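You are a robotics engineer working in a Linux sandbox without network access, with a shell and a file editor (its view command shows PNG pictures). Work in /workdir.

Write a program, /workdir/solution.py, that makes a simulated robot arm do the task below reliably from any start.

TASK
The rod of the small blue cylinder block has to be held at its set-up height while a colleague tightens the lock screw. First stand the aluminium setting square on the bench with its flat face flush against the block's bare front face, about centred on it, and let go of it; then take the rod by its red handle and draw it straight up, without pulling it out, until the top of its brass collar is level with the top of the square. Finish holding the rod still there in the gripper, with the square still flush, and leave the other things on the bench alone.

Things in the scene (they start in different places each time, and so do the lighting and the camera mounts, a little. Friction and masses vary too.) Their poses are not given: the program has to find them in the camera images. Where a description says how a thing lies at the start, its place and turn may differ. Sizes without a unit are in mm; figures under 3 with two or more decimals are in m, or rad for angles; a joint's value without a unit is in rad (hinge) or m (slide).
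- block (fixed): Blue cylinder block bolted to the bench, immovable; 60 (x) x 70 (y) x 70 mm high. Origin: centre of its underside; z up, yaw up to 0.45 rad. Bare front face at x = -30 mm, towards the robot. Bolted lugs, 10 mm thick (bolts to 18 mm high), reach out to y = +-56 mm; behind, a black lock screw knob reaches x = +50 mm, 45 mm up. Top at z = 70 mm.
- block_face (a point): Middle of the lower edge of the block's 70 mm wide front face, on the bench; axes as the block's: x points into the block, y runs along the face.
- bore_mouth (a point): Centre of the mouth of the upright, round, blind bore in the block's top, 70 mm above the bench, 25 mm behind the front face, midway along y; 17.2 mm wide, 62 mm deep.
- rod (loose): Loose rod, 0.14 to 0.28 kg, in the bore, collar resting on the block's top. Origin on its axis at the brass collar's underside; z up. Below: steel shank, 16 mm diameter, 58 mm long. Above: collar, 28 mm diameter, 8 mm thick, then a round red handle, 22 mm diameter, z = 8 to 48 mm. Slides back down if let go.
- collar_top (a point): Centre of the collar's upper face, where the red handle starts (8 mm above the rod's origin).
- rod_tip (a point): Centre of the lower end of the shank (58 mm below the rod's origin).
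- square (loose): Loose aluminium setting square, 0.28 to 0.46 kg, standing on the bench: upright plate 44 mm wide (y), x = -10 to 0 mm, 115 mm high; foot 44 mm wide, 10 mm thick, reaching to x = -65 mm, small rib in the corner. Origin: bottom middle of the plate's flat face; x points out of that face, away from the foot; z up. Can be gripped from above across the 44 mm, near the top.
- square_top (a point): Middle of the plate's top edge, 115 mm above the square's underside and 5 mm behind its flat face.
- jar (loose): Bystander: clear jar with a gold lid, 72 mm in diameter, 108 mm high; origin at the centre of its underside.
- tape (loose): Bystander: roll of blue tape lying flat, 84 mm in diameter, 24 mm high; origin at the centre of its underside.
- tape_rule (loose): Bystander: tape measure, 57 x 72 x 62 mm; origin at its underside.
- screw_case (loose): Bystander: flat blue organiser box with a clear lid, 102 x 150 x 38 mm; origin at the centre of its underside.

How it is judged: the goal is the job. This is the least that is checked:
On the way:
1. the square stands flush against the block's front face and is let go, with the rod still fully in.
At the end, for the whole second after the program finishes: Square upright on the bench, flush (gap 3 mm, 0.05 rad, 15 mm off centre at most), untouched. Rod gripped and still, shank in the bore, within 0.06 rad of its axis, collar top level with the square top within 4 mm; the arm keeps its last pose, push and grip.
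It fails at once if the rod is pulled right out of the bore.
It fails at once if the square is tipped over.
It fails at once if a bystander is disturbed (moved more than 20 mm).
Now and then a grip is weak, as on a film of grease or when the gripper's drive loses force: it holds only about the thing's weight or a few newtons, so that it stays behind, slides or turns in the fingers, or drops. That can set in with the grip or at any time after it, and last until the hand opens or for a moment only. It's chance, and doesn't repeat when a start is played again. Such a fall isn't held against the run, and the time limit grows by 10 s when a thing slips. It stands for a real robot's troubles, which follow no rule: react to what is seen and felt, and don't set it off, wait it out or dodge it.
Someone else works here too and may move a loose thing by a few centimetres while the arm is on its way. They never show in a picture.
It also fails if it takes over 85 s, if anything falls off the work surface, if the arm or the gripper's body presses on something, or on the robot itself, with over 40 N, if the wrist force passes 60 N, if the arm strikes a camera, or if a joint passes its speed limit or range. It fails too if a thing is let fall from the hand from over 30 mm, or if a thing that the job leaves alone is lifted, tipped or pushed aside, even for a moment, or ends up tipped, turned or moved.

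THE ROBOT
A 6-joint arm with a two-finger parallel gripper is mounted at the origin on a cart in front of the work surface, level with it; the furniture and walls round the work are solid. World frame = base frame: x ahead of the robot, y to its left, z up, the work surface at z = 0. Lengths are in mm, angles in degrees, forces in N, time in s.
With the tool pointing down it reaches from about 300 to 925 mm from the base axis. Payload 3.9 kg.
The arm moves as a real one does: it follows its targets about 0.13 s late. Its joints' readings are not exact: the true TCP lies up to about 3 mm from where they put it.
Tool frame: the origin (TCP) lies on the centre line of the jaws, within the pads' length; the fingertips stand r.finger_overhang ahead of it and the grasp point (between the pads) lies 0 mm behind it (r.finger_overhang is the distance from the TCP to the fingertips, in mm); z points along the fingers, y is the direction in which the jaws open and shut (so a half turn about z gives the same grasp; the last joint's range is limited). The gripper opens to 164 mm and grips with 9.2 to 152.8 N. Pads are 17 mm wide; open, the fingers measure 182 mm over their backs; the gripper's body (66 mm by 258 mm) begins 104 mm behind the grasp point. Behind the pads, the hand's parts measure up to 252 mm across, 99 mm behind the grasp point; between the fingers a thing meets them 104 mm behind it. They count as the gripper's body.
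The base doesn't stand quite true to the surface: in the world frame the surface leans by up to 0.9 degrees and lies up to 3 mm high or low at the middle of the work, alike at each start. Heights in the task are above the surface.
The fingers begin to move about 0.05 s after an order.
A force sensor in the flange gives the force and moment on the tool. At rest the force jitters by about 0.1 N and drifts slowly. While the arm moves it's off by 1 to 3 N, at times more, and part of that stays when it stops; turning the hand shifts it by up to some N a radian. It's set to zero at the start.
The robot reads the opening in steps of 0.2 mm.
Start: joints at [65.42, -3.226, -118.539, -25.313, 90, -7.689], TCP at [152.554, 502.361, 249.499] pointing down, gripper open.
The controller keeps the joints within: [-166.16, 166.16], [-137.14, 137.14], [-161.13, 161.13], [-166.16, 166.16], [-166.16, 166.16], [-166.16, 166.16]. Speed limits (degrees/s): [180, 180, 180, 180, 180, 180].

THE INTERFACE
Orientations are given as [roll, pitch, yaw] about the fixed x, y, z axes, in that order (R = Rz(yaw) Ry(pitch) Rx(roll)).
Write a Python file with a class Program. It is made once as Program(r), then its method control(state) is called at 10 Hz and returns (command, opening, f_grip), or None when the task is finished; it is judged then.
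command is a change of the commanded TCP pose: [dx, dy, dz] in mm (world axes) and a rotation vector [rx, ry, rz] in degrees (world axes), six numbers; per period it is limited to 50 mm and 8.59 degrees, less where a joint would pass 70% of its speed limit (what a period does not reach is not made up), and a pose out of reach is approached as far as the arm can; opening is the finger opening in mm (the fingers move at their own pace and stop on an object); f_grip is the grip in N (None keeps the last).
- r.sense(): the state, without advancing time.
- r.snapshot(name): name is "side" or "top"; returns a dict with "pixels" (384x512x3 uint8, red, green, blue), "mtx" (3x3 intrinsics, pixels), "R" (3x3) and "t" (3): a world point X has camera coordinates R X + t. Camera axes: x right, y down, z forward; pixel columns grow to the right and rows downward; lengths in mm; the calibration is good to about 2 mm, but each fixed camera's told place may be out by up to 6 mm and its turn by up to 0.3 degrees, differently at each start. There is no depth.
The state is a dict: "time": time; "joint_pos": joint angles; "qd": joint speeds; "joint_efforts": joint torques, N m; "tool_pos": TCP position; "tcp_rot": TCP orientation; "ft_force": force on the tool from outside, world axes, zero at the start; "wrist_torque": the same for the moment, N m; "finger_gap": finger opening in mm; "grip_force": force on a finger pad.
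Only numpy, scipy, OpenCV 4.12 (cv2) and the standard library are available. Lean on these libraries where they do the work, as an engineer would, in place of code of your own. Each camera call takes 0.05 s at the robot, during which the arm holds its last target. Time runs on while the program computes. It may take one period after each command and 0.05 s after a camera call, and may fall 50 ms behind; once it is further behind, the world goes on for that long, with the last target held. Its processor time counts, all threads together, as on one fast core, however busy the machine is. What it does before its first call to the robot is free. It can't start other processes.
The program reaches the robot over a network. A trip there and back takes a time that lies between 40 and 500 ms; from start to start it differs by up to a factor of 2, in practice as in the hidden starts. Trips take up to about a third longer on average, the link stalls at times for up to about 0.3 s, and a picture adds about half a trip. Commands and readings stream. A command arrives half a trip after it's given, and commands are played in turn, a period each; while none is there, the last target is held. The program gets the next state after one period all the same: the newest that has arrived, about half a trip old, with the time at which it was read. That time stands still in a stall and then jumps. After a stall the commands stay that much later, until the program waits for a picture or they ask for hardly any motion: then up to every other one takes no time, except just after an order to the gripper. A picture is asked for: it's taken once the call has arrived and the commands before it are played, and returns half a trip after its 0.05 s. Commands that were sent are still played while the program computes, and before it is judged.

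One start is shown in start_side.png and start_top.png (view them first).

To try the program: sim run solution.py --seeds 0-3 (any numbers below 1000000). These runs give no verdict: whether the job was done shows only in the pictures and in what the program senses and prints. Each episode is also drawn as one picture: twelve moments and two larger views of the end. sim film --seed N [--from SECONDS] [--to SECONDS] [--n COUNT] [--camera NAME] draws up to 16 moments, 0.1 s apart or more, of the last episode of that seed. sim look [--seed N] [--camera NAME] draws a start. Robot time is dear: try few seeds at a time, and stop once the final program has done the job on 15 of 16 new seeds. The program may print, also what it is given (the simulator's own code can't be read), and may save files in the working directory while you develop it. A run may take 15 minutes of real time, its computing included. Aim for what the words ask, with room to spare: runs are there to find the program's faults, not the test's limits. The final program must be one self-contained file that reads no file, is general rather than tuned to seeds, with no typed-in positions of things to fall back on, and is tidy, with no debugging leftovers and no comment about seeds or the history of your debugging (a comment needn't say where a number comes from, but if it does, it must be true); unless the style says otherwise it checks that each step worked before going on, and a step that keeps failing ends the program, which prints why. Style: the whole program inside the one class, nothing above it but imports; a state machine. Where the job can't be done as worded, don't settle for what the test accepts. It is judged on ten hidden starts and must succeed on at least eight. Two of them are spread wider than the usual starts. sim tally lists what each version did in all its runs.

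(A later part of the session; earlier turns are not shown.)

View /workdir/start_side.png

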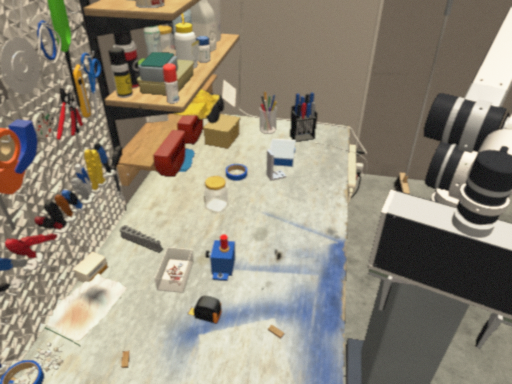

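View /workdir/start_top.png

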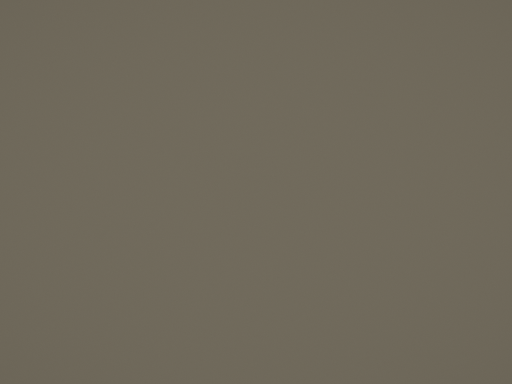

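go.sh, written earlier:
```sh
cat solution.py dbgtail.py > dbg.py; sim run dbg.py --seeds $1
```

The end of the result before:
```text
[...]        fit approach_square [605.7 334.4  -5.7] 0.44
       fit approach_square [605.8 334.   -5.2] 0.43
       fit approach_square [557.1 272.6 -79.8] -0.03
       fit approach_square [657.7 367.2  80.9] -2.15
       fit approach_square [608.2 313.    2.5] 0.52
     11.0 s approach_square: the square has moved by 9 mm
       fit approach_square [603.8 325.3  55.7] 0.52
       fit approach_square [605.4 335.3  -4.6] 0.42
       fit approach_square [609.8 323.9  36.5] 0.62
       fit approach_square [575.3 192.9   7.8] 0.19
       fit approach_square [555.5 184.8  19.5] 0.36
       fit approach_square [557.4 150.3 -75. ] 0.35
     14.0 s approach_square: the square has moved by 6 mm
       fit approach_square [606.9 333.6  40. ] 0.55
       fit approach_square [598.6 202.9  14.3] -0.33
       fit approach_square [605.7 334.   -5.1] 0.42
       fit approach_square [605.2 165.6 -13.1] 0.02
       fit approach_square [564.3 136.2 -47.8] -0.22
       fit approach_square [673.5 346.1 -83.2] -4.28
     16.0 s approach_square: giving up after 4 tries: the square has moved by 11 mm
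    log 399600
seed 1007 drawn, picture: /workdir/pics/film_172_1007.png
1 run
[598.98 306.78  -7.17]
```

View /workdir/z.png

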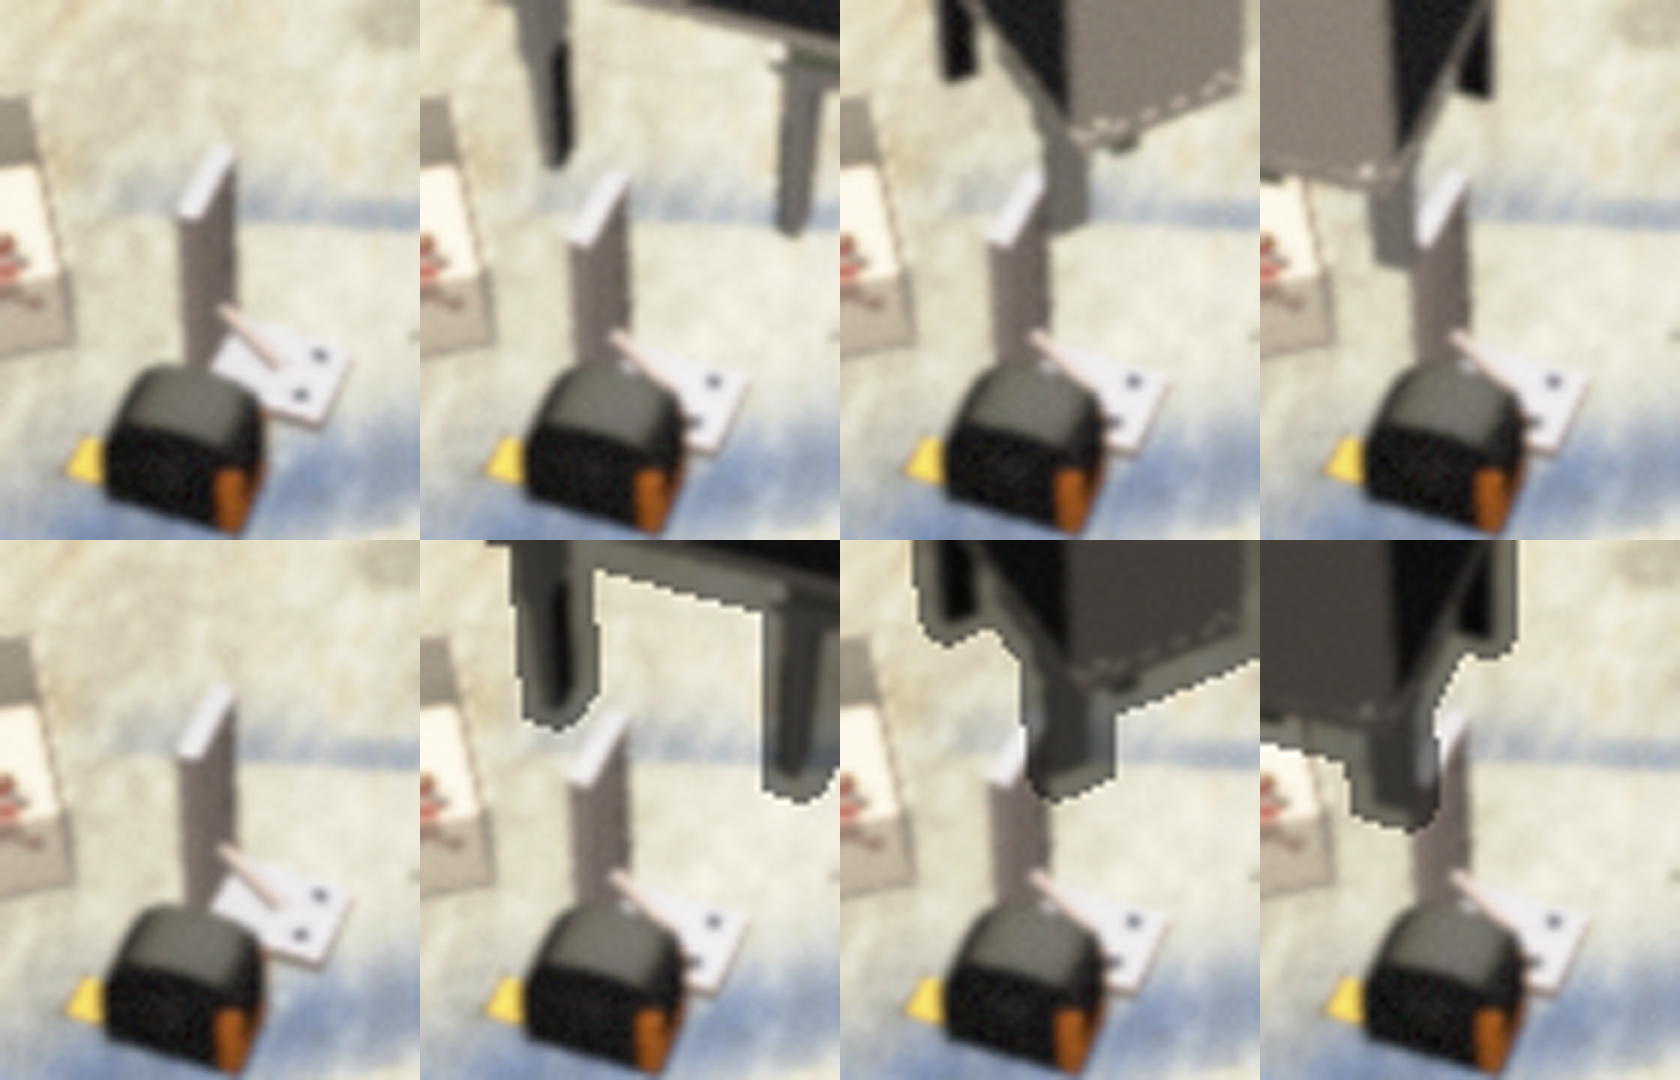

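```bash
cd /workdir && cat -n solution.py | sed -n 1,420p
```

```bash
cd /workdir && cat -n solution.py | sed -n '421,$p'
```

```bash
cd /workdir && cat t18.py; echo ----; cat t16.py; echo ----; cat t13.py; echo ---; cat off.py; echo ---; cat go.sh dbgtail.py; ls logs
```

```text
     1	import cv2
     2	import numpy as np
     3	from scipy import ndimage
     4	from scipy.optimize import least_squares
     5	from scipy.spatial import KDTree
     6	from scipy.spatial.transform import Rotation
     7	
     8	
     9	class Program:
    10	    """Stands the setting square against the block, then holds the rod at its height.
    11	
    12	    A state machine: each state is a generator that yields one command per period and
    13	    returns the name of the next state. Only the side camera is used, as the top one
    14	    shows nothing. Units are mm, degrees, N and s; a pose on the bench is (x, y, yaw).
    15	    """
    16	
    17	    # The cell
    18	    BENCH = (0.0005, 0.005, 0.9)         # z = a x + b y + c, measured by touch
    19	    PANEL = (32.7, 120.8, 120.0, 242.5)  # black side of the gripper: x, half width, z from, z to
    20	    SEARCH = ((330, 830), (-400, 400))   # the part of the bench where work is looked for
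    21	    GAMMA, BLUR = 2.2, 0.85              # the camera's response, and its blur in pixels
    22	    BRASS_BIAS = 0.8                     # the collar's rise reads this much short, on average
    23	
    24	    # The things
    25	    SQUARE_HEIGHT, SQUARE_WIDTH, PLATE_MIDDLE = 115, 44, -5
    26	    FOOT_CENTRES, FOOT_RADIUS = (-16, -49), 28  # two discs that cover the square's foot
    27	    FACE_X, BORE_X = -30, -5
    28	    COLLAR_TOP, HANDLE_TOP, HANDLE_WIDTH = 78, 118, 22
    29	    DRAW = SQUARE_HEIGHT - COLLAR_TOP
    30	
    31	    # The handling; heights are the TCP's above the bench
    32	    LOOK_HEIGHT, HOVER_HEIGHT, SQUARE_GRIP_HEIGHT, ROD_GRIP_HEIGHT = 180, 145, 92, 106
    33	    LOW_LIFT, HIGH_LIFT = 6, 135       # the square's underside while it is carried
    34	    STAND_OFF = 20                     # from the block's face, at the end of the carry
    35	    SQUARE_FORCE, ROD_FORCE, LIGHT_FORCE = 90, 60, 10
    36	    SQUARE_OPENING, ROD_OPENING = 90.0, 44.0
    37	    DOWN = np.array([0, 0, -1.0])
    38	    MAX_TRIES = 4
    39	
    40	    def __init__(self, r):
    41	        cv2.setNumThreads(1)
    42	        self.r = r
    43	        self.build_models()
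    44	        self.states = {
    45	            "survey": self.survey,
    46	            "calibrate": self.calibrate,
    47	            "approach_square": self.approach_square,
    48	            "grip_square": self.grip_square,
    49	            "carry_square": self.carry_square,
    50	            "inspect_hold": self.inspect_hold,
    51	            "seat_square": self.seat_square,
    52	            "release_square": self.release_square,
    53	            "check_square": self.check_square,
    54	            "grip_rod": self.grip_rod,
    55	            "draw_rod": self.draw_rod,
    56	            "check_rod": self.check_rod,
    57	            "return_rod": self.return_rod,
    58	        }
    59	        self.tries = {}
    60	        self.mtx = self.cam_rot = self.cam_shift = None
    61	        self.first_image = self.background = self.square_mask = self.clutter = None
    62	        self.block = self.square = None  # poses on the bench
    63	        self.zero = None                 # the force and moment read at rest, before a contact
    64	        self.weight = 0.0                # the square's, as felt
    65	        self.plate_lead = 0.0            # how far the held plate stands ahead of where it should
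    66	        self.seated = False              # whether the square has been felt flat against the face
    67	        self.now = r.sense()
    68	        self.opening, self.force = self.SQUARE_OPENING, self.LIGHT_FORCE
    69	        self.adopt_measured_pose()
    70	        self.name, self.steps = "survey", self.survey()
    71	
    72	    # ------------------------------------------------------------ state machine
    73	
    74	    def control(self, state):
    75	        self.now = state
    76	        while True:
    77	            try:
    78	                return next(self.steps), self.opening, self.force
    79	            except StopIteration as end:
    80	                self.name = end.value
    81	            if self.name == "done":
    82	                self.say("the rod is held level with the square")
    83	            if self.name in ("done", "failed"):
    84	                return None
    85	            self.steps = self.states[self.name]()
    86	
    87	    def say(self, text):
    88	        print(f"{self.now['time']:5.1f} s {self.name}: {text}")
    89	
    90	    def retry(self, why, state):
    91	        """Report a step that failed; go on with `state` unless the step keeps failing."""
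    92	        self.tries[self.name] = self.tries.get(self.name, 0) + 1
    93	        if self.tries[self.name] >= self.MAX_TRIES:
    94	            self.say(f"giving up after {self.MAX_TRIES} tries: {why}")
    95	            return "failed"
    96	        self.say(why)
    97	        return state
    98	
    99	    def survey(self):
   100	        """Find the block and the square while the arm is still clear of the bench."""
   101	        yield from self.wait(1)
   102	        shot = self.r.snapshot("side")
   103	        self.mtx, self.cam_rot, self.cam_shift = shot["mtx"], shot["R"], shot["t"]
   104	        self.first_image = self.linear(shot["pixels"])
   105	        self.block = self.find_block(self.first_image)
   106	        if self.block is None:
   107	            return self.retry("the block is not to be seen", "survey")
   108	        self.square = self.find_square(self.first_image, *self.SEARCH)
   109	        if self.square is None:
   110	            return self.retry("the square is not to be seen", "survey")
   111	        self.square_mask = self.silhouette(self.square_model, self.frame(self.square), 3)
   112	        self.background = self.paint_out(self.first_image, self.square_mask)
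   113	        block_mask = self.silhouette(self.block_model, self.frame(self.block), 3)
   114	        self.clutter = self.find_clutter(shot["pixels"], self.square_mask | block_mask)
   115	        return "calibrate"
   116	
   117	    def calibrate(self):
   118	        """Show the camera the gripper near the square, and correct the camera's pose by it."""
   119	        x, y = np.clip(self.square[:2] + (0, 60), (470, -280), (560, 400))
   120	        yield from self.move((x, y, self.LOOK_HEIGHT), 80 + 8 * self.tries.get(self.name, 0), 450)
   121	        image = yield from self.look()
   122	        self.adopt_measured_pose()
   123	        pixels = [self.project(self.frame(pose)[1]) for pose in (self.block, self.square)]
   124	        if not self.correct_camera(image):
   125	            return self.retry("the gripper's panel is not seen clearly", "calibrate")
   126	        self.block[:2], self.square[:2] = (self.back_project(p)[:2] for p in pixels)
   127	        self.block, _ = self.fit(self.first_image, self.block_model, self.frame, self.block,
   128	                                 hidden=self.square_mask)
   129	        seen = self.track_square(image, self.square)
   130	        if seen is None:
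   131	            return self.retry("lost sight of the square", "calibrate")
   132	        self.square = seen
   133	        self.say("block at ({:.0f}, {:.0f}, {:.0f}), square at ({:.0f}, {:.0f}, {:.0f})"
   134	                 .format(*self.block, *self.square))
   135	        return "approach_square"
   136	
   137	    def approach_square(self):
   138	        """Hover over the plate and make sure that it is still there."""
   139	        self.opening = self.SQUARE_OPENING
   140	        yield from self.move(self.over_plate(self.HOVER_HEIGHT), self.square[2], 250)
   141	        seen = self.track_square((yield from self.look()), self.square)
   142	        if seen is None:
   143	            return self.retry("lost sight of the square", "approach_square")
   144	        shift, turn = self.difference(seen, self.square)
   145	        self.square = seen
   146	        if shift > 6 or turn > 6:
   147	            return self.retry(f"the square has moved by {shift:.0f} mm", "approach_square")
   148	        return "grip_square"
   149	
   150	    def grip_square(self):
   151	        """Take the plate across its width, lift it and check that its weight came along."""
   152	        self.seated = False
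   153	        grip = self.over_plate(self.SQUARE_GRIP_HEIGHT)
   154	        yield from self.move(grip, self.square[2], 110)
   155	        self.opening = self.SQUARE_WIDTH + 12.0
   156	        yield from self.settle()
   157	        unloaded = yield from self.mean_load()
   158	        yield from self.close(self.LIGHT_FORCE)
   159	        self.force = self.SQUARE_FORCE
   160	        yield from self.wait(3)
   161	        if abs(self.now["finger_gap"] - self.SQUARE_WIDTH) > 3:
   162	            return self.retry("the fingers missed the plate", "release_square")
   163	        yield from self.move(grip + (0, 0, self.LOW_LIFT), self.yaw, 20)
   164	        yield from self.settle()
   165	        self.zero = yield from self.mean_load()
   166	        self.weight = (unloaded - self.zero)[0, 2]
   167	        if self.weight < 1.6 or not self.holding(self.SQUARE_WIDTH):
   168	            return self.retry("the square did not come along", "release_square")
   169	        return "carry_square"
   170	
   171	    def carry_square(self):
   172	        """Bring the square before the face, just above the bench so that it can't fall far."""
   173	        goal = self.before_face(self.STAND_OFF)
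   174	        route = self.plan_route(self.square, goal)
   175	        if route is None:
   176	            self.say("no free way along the bench, carrying high")
   177	            legs = [(self.square, self.HIGH_LIFT), (goal, self.HIGH_LIFT), (goal, self.LOW_LIFT)]
   178	        else:
   179	            legs = [(pose, self.LOW_LIFT) for pose in route]
   180	        for pose, lift in legs:
   181	            target = self.point(pose, self.PLATE_MIDDLE, self.SQUARE_GRIP_HEIGHT + lift)
   182	            # Dragged face first, a slipping square would tip soonest: go slowest that way.
   183	            way = target - self.pos
   184	            face_first = max(way @ self.frame((0, 0, yaw))[0][:, 0] for yaw in (self.yaw, pose[2]))
   185	            speed = min(85, 30 * np.linalg.norm(way) / max(face_first, 1))
   186	            if not (yield from self.move(target, pose[2], speed, 30, self.slip_watch())):
   187	                return self.retry("the square is slipping", "release_square")
   188	        return "inspect_hold"
   189	
   190	    def inspect_hold(self):
   191	        """See how the square sits in the fingers, now that it is beside the block."""
   192	        (ahead, aside, pitch), quality = self.fit_square((yield from self.look()), self.held_frame, (0, 0, 0))
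   193	        if quality < 0.4 or abs(ahead) > 6 or abs(aside) > 10 or abs(pitch) > 3:
   194	            return self.retry("the square has shifted in the fingers", "release_square")
   195	        self.plate_lead = ahead - min(np.radians(pitch), 0) * self.SQUARE_GRIP_HEIGHT
   196	        # The jaws centre the plate, so what it is seen to lie aside is the camera's error here.
   197	        error = aside * self.frame(self.block)[0][:, 1]
   198	        self.cam_shift = self.cam_shift + self.cam_rot @ error
   199	        self.block[:2] -= error[:2]
   200	        return "seat_square"
   201	
   202	    def seat_square(self):
   203	        """Feel for the face, then hinge the plate about the edge that touched until it lies flat."""
   204	        start = self.point(self.before_face(3.5 + self.plate_lead), self.PLATE_MIDDLE,
   205	                           self.SQUARE_GRIP_HEIGHT + self.LOW_LIFT)
   206	        yield from self.move(start, self.block[2], 40)
   207	        yield from self.settle()
   208	        self.zero = yield from self.mean_load()
   209	        if (yield from self.feel(self.DOWN, self.LOW_LIFT / 2, 1.0, 2.5)):
   210	            return self.retry("the square hangs low in the fingers", "release_square")
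   211	        self.zero = yield from self.mean_load()
   212	        ahead = self.frame(self.block)[0][:, 0]
   213	        if not (yield from self.feel(ahead, 7.5, 1.2, 3.0)):
   214	            return self.retry("the plate did not meet the face", "release_square")
   215	        yield from self.wait(4)
   216	        side = np.sign(self.contact_offset(ahead))
   217	        edge = self.pos + np.cross((0, 0, 1), ahead) * side * self.SQUARE_WIDTH / 2
   218	        while side * self.contact_offset(ahead) > 10:
   219	            if abs(self.yaw - self.block[2]) > 10:
   220	                return self.retry("the plate does not come flat", "release_square")
   221	            turn = Rotation.from_euler("z", side * 0.2, degrees=True)
   222	            yield self.aim(edge + turn.apply(self.pos - edge), self.yaw + side * 0.2)
   223	        yield self.aim(self.now["tool_pos"] - 0.4 * ahead, self.now["tcp_rot"][2])
   224	        yield from self.wait(4)
   225	        if not self.holding(self.SQUARE_WIDTH):
   226	            return self.retry("the grip on the square has weakened", "release_square")
   227	        self.seated = True
   228	        return "release_square"
   229	
   230	    def release_square(self):
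   231	        """Stand the square on the bench, wherever it is, let go and rise clear of it."""
   232	        if self.seated:
   233	            self.zero = yield from self.mean_load()
   234	            lift = self.height() - self.SQUARE_GRIP_HEIGHT
   235	            yield from self.feel(self.DOWN, lift - 0.4, 1.0, 2.0)
   236	            yield self.aim(np.r_[self.pos[:2], self.now["tool_pos"][2]], self.yaw)
   237	        elif self.now["finger_gap"] > self.SQUARE_WIDTH - 3:
   238	            # It may have slid or turned; a light grip lets it settle flat without pressing hard.
   239	            if self.height() > self.SQUARE_GRIP_HEIGHT + self.LOW_LIFT + 2:
   240	                yield from self.move_to_height(self.SQUARE_GRIP_HEIGHT + self.LOW_LIFT, 80)
   241	            self.force = self.LIGHT_FORCE
   242	            yield from self.wait(2)
   243	            yield from self.move_to_height(self.SQUARE_GRIP_HEIGHT + 0.5, 10)
   244	        yield from self.wait(2)
   245	        yield from self.open(self.SQUARE_WIDTH + 20)
   246	        self.square = self.pose_under_hand()
   247	        yield from self.move_to_height(self.HOVER_HEIGHT, 120)
   248	        return "check_square" if self.seated else "approach_square"
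   249	
   250	    def check_square(self):
   251	        """From above the rod, check that the square stands flush."""
   252	        self.opening = self.ROD_OPENING
   253	        yield from self.move(self.point(self.block, self.BORE_X, self.HOVER_HEIGHT), self.rod_yaw(), 100)
   254	        fault = self.square_fault((yield from self.look()))
   255	        return self.retry(fault, "approach_square") if fault else "grip_rod"
   256	
   257	    def grip_rod(self):
   258	        """Close lightly on the handle, centre the hand on it by feel, then grip."""
   259	        yield from self.move(self.point(self.block, self.BORE_X, self.ROD_GRIP_HEIGHT), self.yaw, 90)
   260	        yield from self.settle()
   261	        self.zero = yield from self.mean_load()
   262	        yield from self.close(self.LIGHT_FORCE)
   263	        across = self.rot.apply((0, 1, 0))
   264	        for allowed in (2.5, 4, 4, 6):
   265	            push = ((yield from self.mean_load()) - self.zero)[0] @ across
   266	            slack = (self.now["finger_gap"] - self.HANDLE_WIDTH) / 2
   267	            if slack < -1:
   268	                break
   269	            if abs(push) < allowed and slack < 0.4:
   270	                self.force = self.ROD_FORCE
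   271	                yield from self.wait(3)
   272	                return "draw_rod"
   273	            # Give way as far as the arm is bent aside, and by the play of the fingers and the bore.
   274	            step = (self.now["tool_pos"] - self.pos) @ across + np.sign(push) * (np.clip(slack, 0, 4) + 0.5)
   275	            yield from self.move(self.pos + step * across, self.yaw, 20)
   276	            yield from self.wait(4)
   277	        return self.retry("the fingers do not sit on the handle", "return_rod")
   278	
   279	    def draw_rod(self):
   280	        """Draw the rod up along the bore by the known difference in height."""
   281	        axis = np.array([-self.BENCH[0], -self.BENCH[1], 1])
   282	
   283	        def jammed():
   284	            return np.linalg.norm(self.now["ft_force"] - self.zero[0]) > 15
   285	
   286	        if not (yield from self.move(self.pos + self.DRAW * axis, self.yaw, 40, watch=jammed)):
   287	            return self.retry("the rod binds in the bore", "return_rod")
   288	        return "check_rod"
   289	
   290	    def check_rod(self):
   291	        """Check in two pictures that the square is still flush, and the collar level and at rest."""
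   292	        first = yield from self.look()
   293	        fault = self.square_fault(first)
   294	        if fault:
   295	            self.seated = False
   296	            return self.retry(fault, "return_rod")
   297	        yield from self.wait(2)
   298	        second = yield from self.look()
   299	        rest, before, after = (self.brass_height(image) for image in (self.first_image, first, second))
   300	        error = after - rest - self.DRAW + self.BRASS_BIAS
   301	        self.say(f"the collar is seen {error:+.1f} mm from level")
   302	        if not self.holding(self.HANDLE_WIDTH) or not -2.5 < error < 3.5 or before - after > 0.8:
   303	            return self.retry("the rod has slipped", "return_rod")
   304	        return "done"
   305	
   306	    def return_rod(self):
   307	        """Let the rod down under a light grip, which yields if it has slipped, and let go."""
   308	        self.force = self.LIGHT_FORCE
   309	        # Fingers that lose the rod snap shut, so pause just short of where they would meet its top.
   310	        for height in (self.HANDLE_TOP + self.r.finger_overhang + 2, self.ROD_GRIP_HEIGHT + 1):
   311	            yield from self.wait(4)
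   312	            if self.now["finger_gap"] > self.HANDLE_WIDTH - 2 and self.height() > height:
   313	                yield from self.move_to_height(height, 40)
   314	                yield from self.settle()
   315	        yield from self.open(self.ROD_OPENING)
   316	        if self.seated:
   317	            return "grip_rod"
   318	        yield from self.move_to_height(self.HOVER_HEIGHT, 100)
   319	        return "approach_square"
   320	
   321	    # ------------------------------------------------------------ motion and touch
   322	
   323	    def adopt_measured_pose(self):
   324	        """Take the measured pose for the commanded one; right when the arm rests freely."""
   325	        self.pos = np.array(self.now["tool_pos"], float)
   326	        self.rot = Rotation.from_euler("xyz", self.now["tcp_rot"], degrees=True)
   327	        self.yaw = self.now["tcp_rot"][2]
   328	
   329	    def aim(self, pos, yaw):
   330	        """The command that sets the target to `pos`, pointing down with the given yaw."""
   331	        rot = Rotation.from_euler("xyz", (180, 0, yaw), degrees=True)
   332	        command = np.r_[pos - self.pos, (rot * self.rot.inv()).as_rotvec(degrees=True)]
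   333	        self.pos, self.rot, self.yaw = np.array(pos, float), rot, yaw
   334	        return command
   335	
   336	    def wait(self, periods):
   337	        for _ in range(periods):
   338	            yield np.zeros(6)
   339	
   340	    def move(self, pos, yaw, speed, turn_speed=75, watch=None):
   341	        """Move straight with an easy start and stop. False if `watch` stopped the move."""
   342	        start, start_yaw = self.pos, self.yaw
   343	        way, turn = np.asarray(pos) - start, yaw - start_yaw
   344	        cruise = max(np.linalg.norm(way) / speed, abs(turn) / turn_speed) * 10
   345	        ramp = int(np.clip(np.ceil(cruise), 2, 6))
   346	        pace = np.convolve(np.ones(max(int(np.ceil(cruise)), 1)), np.ones(ramp))
   347	        for share in np.cumsum(pace) / pace.sum():
   348	            if watch and watch():
   349	                return False
   350	            yield self.aim(start + share * way, start_yaw + share * turn)
   351	        return True
   352	
   353	    def height(self):
   354	        return self.pos[2] - self.bench(self.pos)
   355	
   356	    def move_to_height(self, height, speed):
   357	        yield from self.move(self.pos + (0, 0, height - self.height()), self.yaw, speed)
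   358	
   359	    def settle(self):
   360	        """Wait until the arm has all but reached its target."""
   361	        for _ in range(20):
   362	            yield np.zeros(6)
   363	            if (np.linalg.norm(self.now["tool_pos"] - self.pos) < 1.2
   364	                    and abs(self.now["tcp_rot"][2] - self.yaw) < 0.3):
   365	                break
   366	
   367	    def mean_load(self):
   368	        """Force and moment, averaged over three periods."""
   369	        loads = []
   370	        for _ in range(3):
   371	            yield np.zeros(6)
   372	            loads.append((self.now["ft_force"], self.now["wrist_torque"]))
   373	        return np.mean(loads, axis=0)
   374	
   375	    def feel(self, way, reach, lead, limit):
   376	        """Creep along `way` until `limit` N push back. False if `reach` is used up first.
   377	
   378	        The target never runs more than `lead` ahead of the measured position, which bounds
   379	        the contact force however late the readings are.
   380	        """
   381	        start, origin = self.pos, self.now["tool_pos"]
   382	        for _ in range(int(20 + 10 * reach / lead)):
   383	            if (self.zero[0] - self.now["ft_force"]) @ way > limit:
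   384	                return True
   385	            gone = (self.now["tool_pos"] - origin) @ way
   386	            if gone > reach:
   387	                break
   388	            step = np.clip(gone + lead - (self.pos - start) @ way, 0, lead / 2)
   389	            yield self.aim(self.pos + step * way, self.yaw)
   390	        return False
   391	
   392	    def contact_offset(self, ahead):
   393	        """How far to the left of the tool's axis the face pushes on the plate."""
   394	        push = (self.zero[0] - self.now["ft_force"]) @ ahead
   395	        return 1000 * (self.now["wrist_torque"] - self.zero[1])[2] / max(push, 2)
   396	
   397	    def close(self, force):
   398	        """Close the fingers and wait until they have stopped on something, or on each other."""
   399	        self.opening, self.force = 0.0, force
   400	        for _ in range(20):
   401	            last = self.now
   402	            yield np.zeros(6)
   403	            stopped = self.now["time"] > last["time"] and last["finger_gap"] - self.now["finger_gap"] < 0.3
   404	            if stopped and (self.now["grip_force"] > 2 or self.now["finger_gap"] < 2):
   405	                break
   406	
   407	    def open(self, width):
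   408	        self.opening = float(width)
   409	        for _ in range(20):
   410	            yield np.zeros(6)
   411	            if self.now["finger_gap"] > width - 12:
   412	                break
   413	
   414	    def holding(self, width):
   415	        """Whether the fingers are on something `width` wide, with a fair share of the ordered force."""
   416	        return abs(self.now["finger_gap"] - width) < 3 and self.now["grip_force"] > self.force / 3
   417	
   418	    def slip_watch(self):
   419	        """A test, to be called each period, for the square slipping onto the bench and dragging."""
   420	        signs = {}
```

```text
   421	
   422	        def slipping():
   423	            lighter = self.now["ft_force"][2] - self.zero[0, 2] > max(0.7 * self.weight, 2.2)
   424	            drag = np.hypot(*(self.now["wrist_torque"] - self.zero[1])[:2])
   425	            signs[self.now["time"]] = lighter or drag > 0.3
   426	            return not self.holding(self.SQUARE_WIDTH) or drag > 0.6 or sum(list(signs.values())[-2:]) == 2
   427	
   428	        return slipping
   429	
   430	    # ------------------------------------------------------------ places and routes
   431	
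   432	    def bench(self, xy):
   433	        return self.BENCH[0] * xy[0] + self.BENCH[1] * xy[1] + self.BENCH[2]
   434	
   435	    def frame(self, pose):
   436	        """Rotation and origin of a thing that stands on the bench."""
   437	        tilt = Rotation.from_rotvec((self.BENCH[1], -self.BENCH[0], 0))
   438	        rot = tilt * Rotation.from_euler("z", pose[2], degrees=True)
   439	        return rot.as_matrix(), np.array([pose[0], pose[1], self.bench(pose)])
   440	
   441	    def held_frame(self, offset):
   442	        """The same for the square in the fingers, off its nominal place by (ahead, aside, pitch)."""
   443	        rot = Rotation.from_euler("yz", (offset[2], self.now["tcp_rot"][2]), degrees=True).as_matrix()
   444	        origin = (offset[0] - self.PLATE_MIDDLE, offset[1], -self.SQUARE_GRIP_HEIGHT)
   445	        return rot, self.now["tool_pos"] + rot @ origin
   446	
   447	    def point(self, pose, x, z):
   448	        rot, origin = self.frame(pose)
   449	        return origin + rot @ (x, 0, z)
   450	
   451	    def over_plate(self, height):
   452	        return self.point(self.square, self.PLATE_MIDDLE, height)
   453	
   454	    def before_face(self, gap):
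   455	        """The square's pose when it stands `gap` before the middle of the block's face."""
   456	        return np.r_[self.point(self.block, self.FACE_X - gap, 0)[:2], self.block[2]]
   457	
   458	    def rod_yaw(self):
   459	        """Jaws along the face, turned a little where the hand would hide the collar from the camera."""
   460	        view = self.eye() - self.frame(self.block)[1]
   461	        turned = self.block[2] - np.degrees(np.arctan2(-view[0], view[1]))
   462	        return self.block[2] + np.copysign(np.clip(25 - abs(turned), 0, 18), turned)
   463	
   464	    def pose_under_hand(self):
   465	        return np.r_[self.point((*self.pos[:2], self.yaw), -self.PLATE_MIDDLE, 0)[:2], self.yaw]
   466	
   467	    @staticmethod
   468	    def difference(a, b):
   469	        return np.hypot(*(a - b)[:2]), abs(a[2] - b[2])
   470	
   471	    def plan_route(self, start, goal):
   472	        """The shortest free way along the bench with at most one bend, as poses; or None."""
   473	        rot, origin = self.frame(self.block)
   474	        grid = np.mgrid[-30:51:5, -56:57:3.5].reshape(2, -1).T
   475	        base = grid[(np.abs(grid[:, 1]) <= 35) | (np.abs(grid[:, 0]) <= 25)] @ rot[:2, :2].T + origin[:2]
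   476	        clutter = self.back_project(self.clutter[:, :2], self.clutter[:, 2])[:, :2]
   477	        clutter = clutter[clutter[:, 0] > 360]  # nearer outlines are the bench's edge and its paint
   478	
   479	        bends = np.mgrid[305:730:15, -400:400:20].reshape(2, -1).T
   480	        bends = np.vstack([(start + goal)[:2] / 2, bends[np.hypot(*bends.T) > 330]])
   481	        first, second = (np.linalg.norm(bends - end[:2], axis=1) for end in (start, goal))
   482	        bends = np.c_[bends, start[2] + (goal[2] - start[2]) * first / (first + second)]
   483	        ways = np.vstack([np.linspace(start, bends, 25), np.linspace(bends, goal, 25)])
   484	        from_ends = np.minimum(*(np.linalg.norm((ways - end)[..., :2], axis=2) for end in (start, goal)))
   485	        heading = np.dstack([np.cos(np.radians(ways[..., 2])), np.sin(np.radians(ways[..., 2]))])
   486	        free = np.ones(len(bends), bool)
   487	        for points, margin in ((base, 10), (clutter, 20)):
   488	            tree, wanted = KDTree(points), self.FOOT_RADIUS + margin
   489	            room = np.minimum(*(tree.query(ways[..., :2] + x * heading, distance_upper_bound=wanted)[0]
   490	                                for x in self.FOOT_CENTRES))
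   491	            # Where an end lies within the margin, the way must lead off from what is near.
   492	            free &= (room >= np.minimum(wanted, room[[0, -1], 0].min() - 1 + from_ends / 5)).all(axis=0)
   493	        if free[0]:
   494	            return [goal]
   495	        return [bends[free][np.argmin((first + second)[free])], goal] if free.any() else None
   496	
   497	    # ------------------------------------------------------------ camera
   498	
   499	    def look(self):
   500	        """A picture with the arm at rest, and the state that goes with it."""
   501	        yield from self.settle()
   502	        pixels = self.r.snapshot("side")["pixels"]
   503	        yield from self.wait(1)
   504	        return self.linear(pixels)
   505	
   506	    def linear(self, pixels):
   507	        return (pixels.astype(np.float32) / 255) ** self.GAMMA
   508	
   509	    def eye(self):
   510	        return -self.cam_rot.T @ self.cam_shift
   511	
   512	    def project(self, points):
   513	        rays = (points @ self.cam_rot.T + self.cam_shift) @ self.mtx.T
   514	        return rays[..., :2] / rays[..., 2:]
   515	
   516	    def back_project(self, pixels, height=0):
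   517	        """The points seen at `pixels` that lie `height` above the bench."""
   518	        rays = np.insert(np.asarray(pixels, float), 2, 1, axis=-1) @ np.linalg.inv(self.mtx).T @ self.cam_rot
   519	        eye = self.eye()
   520	        reach = (self.bench(eye) + height - eye[2]) / (rays @ (-self.BENCH[0], -self.BENCH[1], 1))
   521	        return eye + rays * np.expand_dims(reach, -1)
   522	
   523	    def tool_frame(self):
   524	        rot = Rotation.from_euler("xyz", self.now["tcp_rot"], degrees=True)
   525	        return rot.as_matrix(), self.now["tool_pos"]
   526	
   527	    def panel_edges(self, image, corners):
   528	        """Points on the black panel's edges near the expected `corners`; a row per edge, top last."""
   529	        starts = np.roll(corners, 1, axis=0)
   530	        out = (corners - starts)[:, ::-1] * (1, -1)
   531	        out /= (np.hypot(*out.T) * np.sign((out * (corners - corners.mean(axis=0))).sum(axis=1)))[:, None]
   532	        across = np.arange(-9, 9, 0.1)[:, None] * out[:, None, None]
   533	        lines = np.linspace(starts, corners, 20, axis=1)[:, 4:-4, None] + across
   534	        level = ndimage.map_coordinates(image.mean(axis=2), np.moveaxis(lines, -1, 0)[::-1])
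   535	        black = level[..., :15].mean(axis=-1, keepdims=True)
   536	        rise = (level > 1.3 * black + 0.015).argmax(axis=-1, keepdims=True)
   537	        rim = np.take_along_axis(level, np.minimum(rise + 22, level.shape[-1] - 1), axis=-1) - black
   538	        # Three sides have a thin rim, all of one tone, into which a bright background bleeds.
   539	        rim[:3] = np.percentile(rim[:3], 30)
   540	        edge = (level > black + rim / 2).argmax(axis=-1, keepdims=True)
   541	        return np.take_along_axis(lines, edge[..., None], axis=2)[:, :, 0]
   542	
   543	    def correct_camera(self, image):
   544	        """Fit the camera's pose to the edges of the gripper's black panel."""
   545	        rot, origin = self.tool_frame()
   546	        x, y, low, high = self.PANEL
   547	        panel = np.array([(x, -y, -low), (x, y, -low), (x, y, -high), (x, -y, -high)]) @ rot.T + origin
   548	        points = self.panel_edges(image, self.project(panel))
   549	        told = self.cam_rot, self.cam_shift
   550	
   551	        def misfit(change):
   552	            turn = Rotation.from_rotvec(change[:3], degrees=True).as_matrix()
   553	            self.cam_rot, self.cam_shift = turn @ told[0], turn @ told[1] + change[3:]
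   554	            ends = self.project(panel)[:, None]
   555	            (du, dv), (u, v) = (ends - np.roll(ends, 1, axis=0)).T, (points - ends).T
   556	            return ((du * v - dv * u) / np.hypot(du, dv)).ravel()
   557	
   558	        spread = np.array([0.2, 0.2, 0.2, 4, 4, 4])
   559	        change = least_squares(lambda c: np.r_[misfit(c), 0.3 * c / spread], np.zeros(6),
   560	                               loss="soft_l1", f_scale=0.3, x_scale=spread).x
   561	        if np.percentile(np.abs(misfit(change)), 85) > 0.5 or np.abs(change / spread).max() > 5:
   562	            self.cam_rot, self.cam_shift = told
   563	            return False
   564	        return True
   565	
   566	    # ------------------------------------------------------------ models of the things
   567	
   568	    @staticmethod
   569	    def prism(name, outline, span, axes=(0, 1, 2)):
   570	        """The faces (shade, corners, normal) of a convex prism; like faces share a shade."""
   571	        low, high = (np.insert(np.array(outline, float), 2, z, axis=1)[:, np.argsort(axes)] for z in span)
   572	        sides = [np.array([low[i - 1], low[i], high[i], high[i - 1]]) for i in range(len(low))]
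   573	        faces = []
   574	        for i, face in enumerate([low, high] + sides):
   575	            normal = np.cross(face[1] - face[0], face[2] - face[1])
   576	            normal *= np.sign(normal @ (face[0] - (low + high).mean(axis=0) / 2)) / np.linalg.norm(normal)
   577	            curved = i > 1 and len(sides) > 4
   578	            faces.append(((name, 0, 0, 0) if curved else (name, *np.round(normal)), face, normal))
   579	        return faces
   580	
   581	    def box(self, name, x, y, z):
   582	        return self.prism(name, [(x[0], y[0]), (x[1], y[0]), (x[1], y[1]), (x[0], y[1])], z)
   583	
   584	    def cylinder(self, name, centre, radius, span, axes=(0, 1, 2)):
   585	        angles = np.arange(12) * np.pi / 6
   586	        return self.prism(name, radius * np.c_[np.cos(angles), np.sin(angles)] + centre, span, axes)
   587	
   588	    def build_models(self):
   589	        """A model gives its faces from back to front, for an eye in the thing's own frame."""
   590	        foot = self.box("square", (-65, 0), (-22, 22), (0, 10))
   591	        foot += [self.cylinder("hole", (-52, y), 3.7, (9, 10))[1] for y in (-11.5, 11.5)]
   592	        plate = self.box("square", (-10, 0), (-22, 22), (10, 115))
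   593	        rib = self.prism("rib", [(-35.5, 10), (-40, 10), (-10, 40), (-10, 35.5)], (-3, 3), (0, 2, 1))
   594	        self.square_model = lambda eye: foot + (rib + plate if eye[0] > -10 else plate + rib)
   595	
   596	        far, near = (self.box("block", (-22, 22), (35 * k, 56 * k), (0, 10))
   597	                     + self.cylinder("washer", (0, 46 * k), 8, (10, 12))
   598	                     + self.cylinder("bolt", (0, 46 * k), 5, (12, 18)) for k in (-1, 1))
   599	        body = self.box("block", (-30, 30), (-35, 35), (0, 70))
   600	        knob = (self.cylinder("screw", (0, 45), 4, (30, 42), (1, 2, 0))
   601	                + self.cylinder("knob", (0, 45), 10, (42, 50), (1, 2, 0)))
   602	        rod = self.cylinder("collar", (-5, 0), 14, (70, 78)) + self.cylinder("handle", (-5, 0), 11, (78, 118))
   603	        self.block_model = lambda eye: far + (knob + body if eye[0] < 30 else body + knob) + near + rod
   604	
   605	    def hand_model(self, _eye):
   606	        half = self.now["finger_gap"] / 2
   607	        faces = self.box("hand", (-34, 34), (-129, 129), (-260, -104))
   608	        for k in (-1, 1):
   609	            faces += self.box("hand", (-10, 10), (k * half, k * (half + 12)), (-104, self.r.finger_overhang))
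   610	            faces += self.box("hand", (-20, 20), (k * half, k * (half + 45)), (-104, -92))
   611	        return faces
   612	
   613	    def outlines(self, model, frame):
   614	        """The faces turned to the camera, as (shade, polygon in the picture)."""
   615	        rot, origin = frame
   616	        eye = (self.eye() - origin) @ rot
   617	        shades, faces = zip(*((s, f) for s, f, normal in model(eye) if normal @ (eye - f[0]) > 0))
   618	        corners = self.project(np.vstack(faces) @ rot.T + origin)
   619	        return list(zip(shades, np.split(corners, np.cumsum([len(f) for f in faces])[:-1])))
   620	
   621	    def silhouette(self, model, frame, margin):
   622	        mask = np.zeros(self.first_image.shape[:2], np.uint8)
   623	        for _, polygon in self.outlines(model, frame):
   624	            cv2.fillConvexPoly(mask, np.round(polygon).astype(np.int32), 1)
   625	        return cv2.dilate(mask, cv2.getStructuringElement(cv2.MORPH_ELLIPSE, (2 * margin + 1,) * 2)) > 0
   626	
   627	    def window(self, outlines, margin):
   628	        corners = np.vstack([polygon for _, polygon in outlines])
   629	        size = np.array(self.first_image.shape[1::-1])
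   630	        low = np.clip(corners.min(axis=0) - margin, 0, size - 8).astype(int)
   631	        high = np.clip(corners.max(axis=0) + margin + 2, low + 8, size).astype(int)
   632	        return np.s_[low[1]:high[1], low[0]:high[0]]
   633	
   634	    def coverage(self, outlines, window, fine=6):
   635	        """Each shade's share of each pixel, blurred as the camera does; the background first."""
   636	        rows, columns = window
   637	        size = (columns.stop - columns.start, rows.stop - rows.start)
   638	        canvas, shades = np.zeros((size[1] * fine, size[0] * fine), np.uint8), {None: 0}
   639	        for shade, polygon in outlines:
   640	            corners = (polygon - (columns.start, rows.start) + 0.5) * fine - 0.5
   641	            cv2.fillConvexPoly(canvas, np.round(16 * corners).astype(np.int32),
   642	                               shades.setdefault(shade, len(shades)), shift=4)
   643	        shares = np.dstack([cv2.resize((canvas == k).astype(np.float32), size, interpolation=cv2.INTER_AREA)
   644	                            for k in range(len(shades))])
   645	        return cv2.GaussianBlur(shares, (7, 7), self.BLUR), list(shades)
   646	
   647	    # ------------------------------------------------------------ finding things
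   648	
   649	    def paint_out(self, image, mask):
   650	        pixels = np.round(255 * image ** (1 / self.GAMMA)).astype(np.uint8)
   651	        return self.linear(cv2.inpaint(pixels, mask.astype(np.uint8), 2, cv2.INPAINT_TELEA))
   652	
   653	    def fit(self, image, model, place, guess, background=None, hidden=None, rounds=2):
   654	        """Fit a drawing of `model` at `place(guess)` to the image, its shades left free.
   655	
   656	        Returns the parameters, and the share of the thing's contrast that the drawing explains.
   657	        """
   658	        for _ in range(rounds):
   659	            outlines = self.outlines(model, place(guess))
   660	            window = self.window(outlines, 7)
   661	            inside = self.coverage(outlines, window)[0][..., 0] < 0.93
   662	            behind = self.paint_out(image[window], inside) if background is None else background[window]
   663	            used = ndimage.binary_dilation(inside, iterations=2)
   664	            if hidden is not None:
   665	                used &= ~hidden[window]
   666	            if used.sum() < 100:
   667	                return np.array(guess, float), 0.0
   668	            seen, behind = image[window][used], behind[used]
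   669	            weight = (seen.mean(axis=1, keepdims=True) + 0.05) ** -0.5
   670	
   671	            def misfit(params):
   672	                shares = self.coverage(self.outlines(model, place(params)), window)[0][used]
   673	                a, b = shares[:, 1:] * weight, (seen - shares[:, :1] * behind) * weight
   674	                colours = np.linalg.solve(a.T @ a + 0.05 * np.eye(a.shape[1]),
   675	                                          a.T @ b + 0.05 * seen.mean(axis=0))
   676	                return (b - a @ colours).ravel()
   677	
   678	            def slopes(params):
   679	                # Wide steps, since the drawing changes in jumps of a sixth of a pixel.
   680	                return np.array([(misfit(params + step) - misfit(params - step)) / (2 * step.sum())
   681	                                 for step in np.diag([0.8, 1.6, 2.0])]).T
   682	
   683	            result = least_squares(misfit, guess, slopes, loss="soft_l1", f_scale=0.06, max_nfev=6, ftol=1e-3)
   684	            guess = result.x
   685	        contrast = min(np.abs((seen - plain) * weight).sum() for plain in (behind, np.median(seen, axis=0)))
   686	        return guess, 1 - np.abs(result.fun).sum() / contrast
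   687	
   688	    def find_block(self, image):
   689	        """Look for a red handle over something blue, and fit the block there."""
   690	        red, green, blue = cv2.split(image ** (1 / self.GAMMA))
   691	        redness = cv2.GaussianBlur((red - np.maximum(green, blue)) / (red + 0.08), (0, 0), 1.2)
   692	        blueness = np.minimum((blue - red) / (blue + 0.08), 0.3)
   693	        xs, ys = np.meshgrid(*(np.arange(low - 30, high + 30, 3.0) for low, high in self.SEARCH))
   694	
   695	        def least(values, offsets):
   696	            spots = (self.project(np.dstack([xs + x, ys + y, np.full_like(xs, z)])) for x, y, z in offsets)
   697	            return np.min([cv2.remap(values, np.float32(s), None, cv2.INTER_LINEAR) for s in spots], axis=0)
   698	
   699	        score = (least(redness, [(-5, 0, 92), (-5, 0, 105), (-5, 0, 118)])
   700	                 + least(blueness, [(-20, 25, 35), (15, 25, 35), (-5, 25, 55)]))
   701	        x, y = xs.flat[score.argmax()], ys.flat[score.argmax()]
   702	        fits = [self.fit(image, self.block_model, self.frame, (x, y, yaw), rounds=1) for yaw in (-16, 16)]
   703	        pose, _ = max(fits, key=lambda f: f[1])
   704	        pose, quality = self.fit(image, self.block_model, self.frame, pose, rounds=1)
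   705	        return pose if quality > 0.6 else None
   706	
   707	    @staticmethod
   708	    def edge_field(brightness):
   709	        """The gradient, with strong edges counting no more than clear ones."""
   710	        gradient = np.dstack([cv2.Sobel(brightness, cv2.CV_32F, *d, scale=1 / 8) for d in ((1, 0), (0, 1))])
   711	        return gradient / np.sqrt((gradient ** 2).sum(axis=2, keepdims=True) + 0.05 ** 2)
   712	
   713	    def square_candidates(self, image, x_range, y_range, hidden):
   714	        """The likeliest places as (score, pose), by matching the edges of drawn squares."""
   715	        field = self.edge_field(np.log(image.mean(axis=2) + 0.01))
   716	        field[hidden] = 0
   717	        found = []
   718	        for x in np.arange(x_range[0] + 50, x_range[1], 100):
   719	            for y in np.arange(y_range[0] + 80, y_range[1], 160):
   720	                centre = self.project(self.frame((x, y, 0))[1])
   721	                corners = self.project(np.array([(x - 50, y + 80, 0), (x + 50, y + 80, 0)]))
   722	                du, dv = np.abs(corners - centre).max(axis=0).astype(int) + 2
   723	                for yaw in range(-78, 79, 12):
   724	                    outlines = self.outlines(self.square_model, self.frame((x, y, yaw)))
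   725	                    rows, columns = window = self.window(outlines, 3)
   726	                    shares, shades = self.coverage(outlines, window, 2)
   727	                    top, left = max(rows.start - dv, 0), max(columns.start - du, 0)
   728	                    area = field[top:rows.stop + dv, left:columns.stop + du]
   729	                    # Upward faces are bright; upright ones may be darker than the bench, like it or lit.
   730	                    for broad, narrow in ((-0.8, -0.8), (-0.8, 0.35), (0.35, -0.8), (0, -0.3), (0, 0.3)):
   731	                        tones = [0] + [-0.8 if name == "hole" else 0.35 if z > 0 else broad if x else narrow
   732	                                       for name, x, _, z in shades[1:]]
   733	                        drawn = self.edge_field(shares @ np.float32(tones))
   734	                        match = cv2.matchTemplate(area, drawn, cv2.TM_CCORR_NORMED)
   735	                        _, score, _, (u, v) = cv2.minMaxLoc(match)
   736	                        origin = self.back_project(centre + (left + u - columns.start, top + v - rows.start))
   737	                        found.append((score, origin[0], origin[1], yaw))
   738	        best = []
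   739	        for score, *pose in sorted(found, reverse=True)[:150]:
   740	            pose = np.array(pose)
   741	            distinct = all(max(self.difference(pose, other)) > 20 for _, other in best)
   742	            if distinct and len(best) < 5 and self.plausible(image, pose):
   743	                best.append((score, pose))
   744	        return best
   745	
   746	    def plausible(self, image, pose):
   747	        """Whether a square at `pose` is in the work area, its foot grey and brighter than the bench."""
   748	        if not all(low - 20 < value < high + 20 for value, (low, high) in zip(pose, self.SEARCH)):
   749	            return False
   750	        rot, origin = self.frame(pose)
   751	        foot = self.project(np.mgrid[-58:-15:7, -15:16:6, 10:11].reshape(3, -1).T @ rot.T + origin)
   752	        rows, columns = np.clip(np.round(foot[:, ::-1]).astype(int), 0, np.array(image.shape[:2]) - 1).T
   753	        around = np.median(image[self.window([(None, foot)], 22)], axis=(0, 1))
   754	        tone = np.percentile(image[rows, columns], 70, axis=0) / around
   755	        return tone.mean() > 1.03 and tone.max() < 2 * tone.min()
   756	
   757	    def find_square(self, image, x_range, y_range):
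   758	        """The square's pose, by fitting the likeliest candidates; None if none of them fits."""
   759	        hidden = self.silhouette(self.hand_model, self.tool_frame(), 2)
   760	        hidden |= self.silhouette(self.block_model, self.frame(self.block), 2)
   761	        best, best_score = None, 0
   762	        for score, guess in self.square_candidates(image, x_range, y_range, hidden):
   763	            pose, quality = self.fit_square(image, self.frame, guess)
   764	            if quality > 0.4 and 3 * score + quality > best_score and self.plausible(image, pose):
   765	                best, best_score = pose, 3 * score + quality
   766	        return best
   767	
   768	    def fit_square(self, image, place, guess):
   769	        """Fit the square, leaving out what the hand and the block may hide of it."""
   770	        hidden = self.silhouette(self.hand_model, self.tool_frame(), 2)
   771	        rot, origin = block = self.frame(self.block)
   772	        eye_x, square_x = ((p - origin) @ rot[:, 0] for p in (self.eye(), place(guess)[1]))
   773	        if eye_x > self.FACE_X or square_x > self.FACE_X + 10:
   774	            hidden |= self.silhouette(self.block_model, block, 1)
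   775	        return self.fit(image, self.square_model, place, guess, self.background, hidden)
   776	
   777	    def track_square(self, image, guess):
   778	        """The square's pose, at `guess` or else somewhere around it; None if it is not seen."""
   779	        pose, quality = self.fit_square(image, self.frame, guess)
   780	        if quality > 0.6 and max(self.difference(pose, guess)) < 5:
   781	            return pose
   782	        return self.find_square(image, guess[0] + np.array([-100, 100]), guess[1] + np.array([-160, 160]))
   783	
   784	    def square_fault(self, image):
   785	        """What is wrong with the square's place at the block, if anything."""
   786	        pose = self.track_square(image, self.before_face(0))
   787	        if pose is None:
   788	            return "lost sight of the square"
   789	        self.square = pose
   790	        rot, origin = self.frame(self.before_face(0))
   791	        gap, aside, _ = (origin - self.frame(pose)[1]) @ rot
   792	        skew = pose[2] - self.block[2]
   793	        where = f"gap {gap:.1f} mm, {aside:.1f} mm off centre, skew {skew:.1f} deg"
   794	        # Touch has set the yaw better than a picture can tell it, hence the wide limit on skew.
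   795	        if gap > 2.8 or abs(aside) > 10 or abs(skew) > 5:
   796	            return "the square is not flush: " + where
   797	        self.say("the square is flush: " + where)
   798	        return None
   799	
   800	    def brass_height(self, image):
   801	        """Height above the bench of the brass band that the collar shows on the rod's near side."""
   802	        heights = np.arange(60, 135, 0.2)
   803	        axis = np.linspace(*(self.point(self.block, self.BORE_X, z) for z in heights[[0, -1]]), len(heights))
   804	        view = self.eye() - axis[0]
   805	        angles = np.arctan2(view[1], view[0]) + np.radians(np.linspace(-50, 50, 9))
   806	        spots = self.project(axis + 14 * np.c_[np.cos(angles), np.sin(angles), np.zeros(9)][:, None])
   807	        white = np.median(self.background[self.window([(None, spots[0])], 40)], axis=(0, 1))
   808	        yellow = image[..., 1] / white[1] - image[..., 2] / white[2]
   809	        profile = ndimage.map_coordinates(yellow, spots.T[::-1]).mean(axis=1)
   810	        band = np.maximum(profile - profile.max() / 2, 0)
   811	        return np.average(heights, weights=band) if band.any() else 0.0
   812	
   813	    def find_clutter(self, pixels, known):
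   814	        """Rows (column, row, height) for the sharp outlines of other things on the bench."""
   815	        others = cv2.inpaint(pixels, known.astype(np.uint8), 2, cv2.INPAINT_TELEA)
   816	        scaled = 80 * np.log(cv2.GaussianBlur(others, (0, 0), 0.6) + 20.0) - 230
   817	        edges = (cv2.Canny(scaled.astype(np.uint8), 40, 90, L2gradient=True) > 0) & ~known
   818	        _, labels, stats, _ = cv2.connectedComponentsWithStats(edges.astype(np.uint8))
   819	        edges &= np.maximum(stats[:, cv2.CC_STAT_WIDTH], stats[:, cv2.CC_STAT_HEIGHT])[labels] > 12
   820	        # The clear jar shows mainly by its gold lid, which lies 108 mm above its footprint.
   821	        gold = cv2.inRange(cv2.cvtColor(pixels, cv2.COLOR_RGB2HSV), (15, 120, 130), (32, 255, 255)) > 0
   822	        lid = ndimage.binary_opening(gold & ~known, np.ones((5, 11)))
   823	        return np.vstack([np.insert(np.argwhere(mask)[:, ::-1], 2, height, axis=1)
   824	                          for mask, height in ((edges, 0), (lid, 108))])
```

```text
from t13 import *
log,sh,k=pickle.load(open(glob.glob('logs/*')[0],'rb'))
p=Program(R(sh[0][2])); run(p.survey()); print(p.square); p.__dict__.update(k); T=[]
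u,v=p.project(p.point(p.square,-20,60)).astype(int); sl=np.s_[v-50:v+40,u-35:u+35]
for n,st,d in sh[:4]:
    p.now=st; h=p.silhouette(p.hand_model,p.tool_frame(),2); I=d['pixels'][sl][...,::-1]
    T.append(np.vstack([cv2.resize(J,None,fx=6,fy=6,interpolation=cv2.INTER_CUBIC) for J in (I,np.where(h[sl][...,None],I//2,I))]))
cv2.imwrite('z.png',np.hstack(T))
----
from t13 import *
def one(f):
    log,sh,k=pickle.load(open(f,'rb')); out=[]
    if '399972' in f: return out
    p=Program(R(sh[0][2])); p.say=lambda t:0; run(p.survey()); p.__dict__.update(k); rng=np.random.default_rng(1)
    for name in ('approach_square','check_square','check_rod','inspect_hold'):
        S=[x for x in sh if x[0]==name]
        if not S: continue
        _,st,d=S[0]; p.now=st; im=p.linear(d['pixels'])
        if name=='inspect_hold': out.append((f,name,p.fit_square(im,p.held_frame,(0,0,0))[1],np.zeros(3))); continue
        p.pos,p.yaw=st['tool_pos'],st['tcp_rot'][2]
        g=p.pose_under_hand() if name[0]=='a' else p.before_face(0)
        q,kk=p.fit_square(im,p.frame,g); a=rng.uniform(0,7)
        r=p.track_square(im,g+[35*np.cos(a),35*np.sin(a),10]); out.append((f,name,kk,None if r is None else r-q))
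    return out
def two(f):
    d=pickle.load(open(f,'rb')); p=Q(R(d)); run(p.survey()); route=p.plan_route(p.square,p.before_face(20))
    im=cv2.resize(d['pixels'][...,::-1],None,fx=1,fy=1)
    if route: cv2.polylines(im,[(p.project(np.array([p.point(x,-32,0) for x in [p.square]+route]))).astype(np.int32)],False,(0,160,0),1)
    else:
        for u,v in p.project(p.back_project(p.clutter[:,:2],p.clutter[:,2])): cv2.circle(im,(int(u),int(v)),0,(0,0,255))
    F=pickle.load(open('found.pkl','rb'))[f][1]
    return f,route,im[130:330,180:350],np.abs(F-p.square).max(),p.brass_height(p.first_image)
with Pool(4) as P:
    O=sum(P.map(one,sorted(glob.glob('logs/*')+glob.glob('old/*'))),[])
    for n in ('approach_square','check_square','check_rod','inspect_hold'): print(n,np.percentile([o[2] for o in O if o[1]==n],[0,10,50]))
    for o in O:
        if o[3] is None or np.abs(o[3]).max()>2: print(o)
    O=P.map(two,sorted(glob.glob('starts/*')))
print([o[0] for o in O if o[1] is None],max(o[3] for o in O),np.percentile([o[4] for o in O],[0,5,50,95,100]))
T=[o[2] for o in O]+[O[0][2]*0]
cv2.imwrite('z.png',np.vstack([np.hstack(T[i:i+12]) for i in range(0,132,12)]))
----
from off import *
from multiprocessing import Pool
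class Q(Program):
    def say(s,t): pass
    def square_candidates(s,*a):
        s.c=super().square_candidates(*a); s.f=[]; return s.c
    def fit_square(s,*a):
        r=super().fit_square(*a); s.f.append(r); return r
def one(f):
    d=pickle.load(open(f,'rb')); p=Q(R(d)); run(p.survey())
    T=[]
    for pose in (p.square,p.block):
        u,v=p.project(p.point(pose,-20,50)).astype(int) if pose is not None else (256,200)
        im=cv2.resize(d['pixels'][v-28:v+28,u-20:u+20,::-1],None,fx=2,fy=2,interpolation=cv2.INTER_CUBIC); T.append(im)
    im=np.hstack(T); cv2.putText(im,f[7:13],(0,10),0,.4,(0,0,255))
    return f,p.block,p.square,im
if __name__=='__main__':
  with Pool(4) as P: O=P.map(one,sorted(glob.glob('starts/*')))
  pickle.dump({o[0]:o[1:3] for o in O},open('found.pkl','wb'))
  T=[o[3] for o in O]
  while len(T)%12: T.append(T[0]*0)
  cv2.imwrite('z.png',np.vstack([np.hstack(T[i:i+12]) for i in range(0,len(T),12)]))
  for i in (1,2): A=np.array([o[i] for o in O if o[i] is not None]); print(len(A),np.percentile(A,[0,3,50,97,100],axis=0))
---
import pickle,time,numpy as np,cv2,sys,glob
from solution import Program
np.set_printoptions(precision=2,suppress=True,linewidth=200)
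class R:
    finger_overhang=11
    def __init__(s,d): s.d=d
    def sense(s): return dict(time=0,tool_pos=np.array([152.4,502,249]),tcp_rot=np.array([180,0,73.1]),finger_gap=164)
    def snapshot(s,n): return s.d
def run(g):
    try:
        while True: next(g)
    except StopIteration as e: return e.value
if __name__=='__main__':
  T=[]
  for n in range(24):
    d=pickle.load(open('data/s%03d.pkl'%n,'rb')); p=Program(R(d[0])); t=time.time(); nx=run(p.survey()); t=time.time()-t
    if nx!='calibrate': continue
    b,q=p.fit(p.first_image,p.block_model,p.frame,p.block); t0=time.time(); route=p.plan_route(p.square,p.before_face(20))
    print(n,b,round(q,2),p.square,'%.2f %.2f'%(t,time.time()-t0),None if route is None else np.array(route).tolist().__len__(),'collar %.1f'%p.collar_height(p.first_image))
    im=cv2.resize(d[0]['pixels'][...,::-1],None,fx=1.5,fy=1.5)
    for u,v in p.project(p.back_project(p.clutter[:,:2],p.clutter[:,2])): cv2.circle(im,(int(u*1.5),int(v*1.5)),0,(0,0,255))
    if route: cv2.polylines(im,[(1.5*p.project(np.array([p.point(x,-32,0) for x in [p.square]+route]))).astype(np.int32)],False,(0,160,0),2)
    T.append(im[165:520,225:545])
  while len(T)%6: T.append(0*T[0])
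  cv2.imwrite('z.png',np.vstack([np.hstack(T[i:i+6]) for i in range(0,len(T),6)]))
---
cat solution.py dbgtail.py > dbg.py; sim run dbg.py --seeds $1

_Base = Program
class Program(_Base):
    def __init__(self, r):
        self._log=[]; self._shots=[]; me=self
        class W:
            finger_overhang=r.finger_overhang
            def sense(s): return r.sense()
            def snapshot(s,n):
                d=r.snapshot(n); me._shots.append((me.name,me.now,d)); return d
        super().__init__(W())
    def control(self, st):
        import pickle
        out=super().control(st)
        self._log.append((self.name,st,self.pos.copy(),self.yaw,self.opening,self.force))
        if out is None or len(self._log)%40==0:
            d=self._shots[0][2]; key='%d'%(abs((d['R'].T@d['t'])[0])*1000)
            if out is None or len(self._log)==40: print('log',key)
            keep={k:v for k,v in self.__dict__.items() if k in('block','square','cam_rot','cam_shift','mtx','unloaded','weight')}
            pickle.dump((self._log,self._shots,keep),open('logs/%s.pkl'%key,'wb'))
        return out
    def fit_square(self, image, place, guess):
        q,k=super().fit_square(image,place,guess)
        if self.name!='survey' and (k<.68 or self.name=='inspect_hold'): print('   fit',self.name,q.round(1),round(k,2))
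        return q,k
399600.pkl
```

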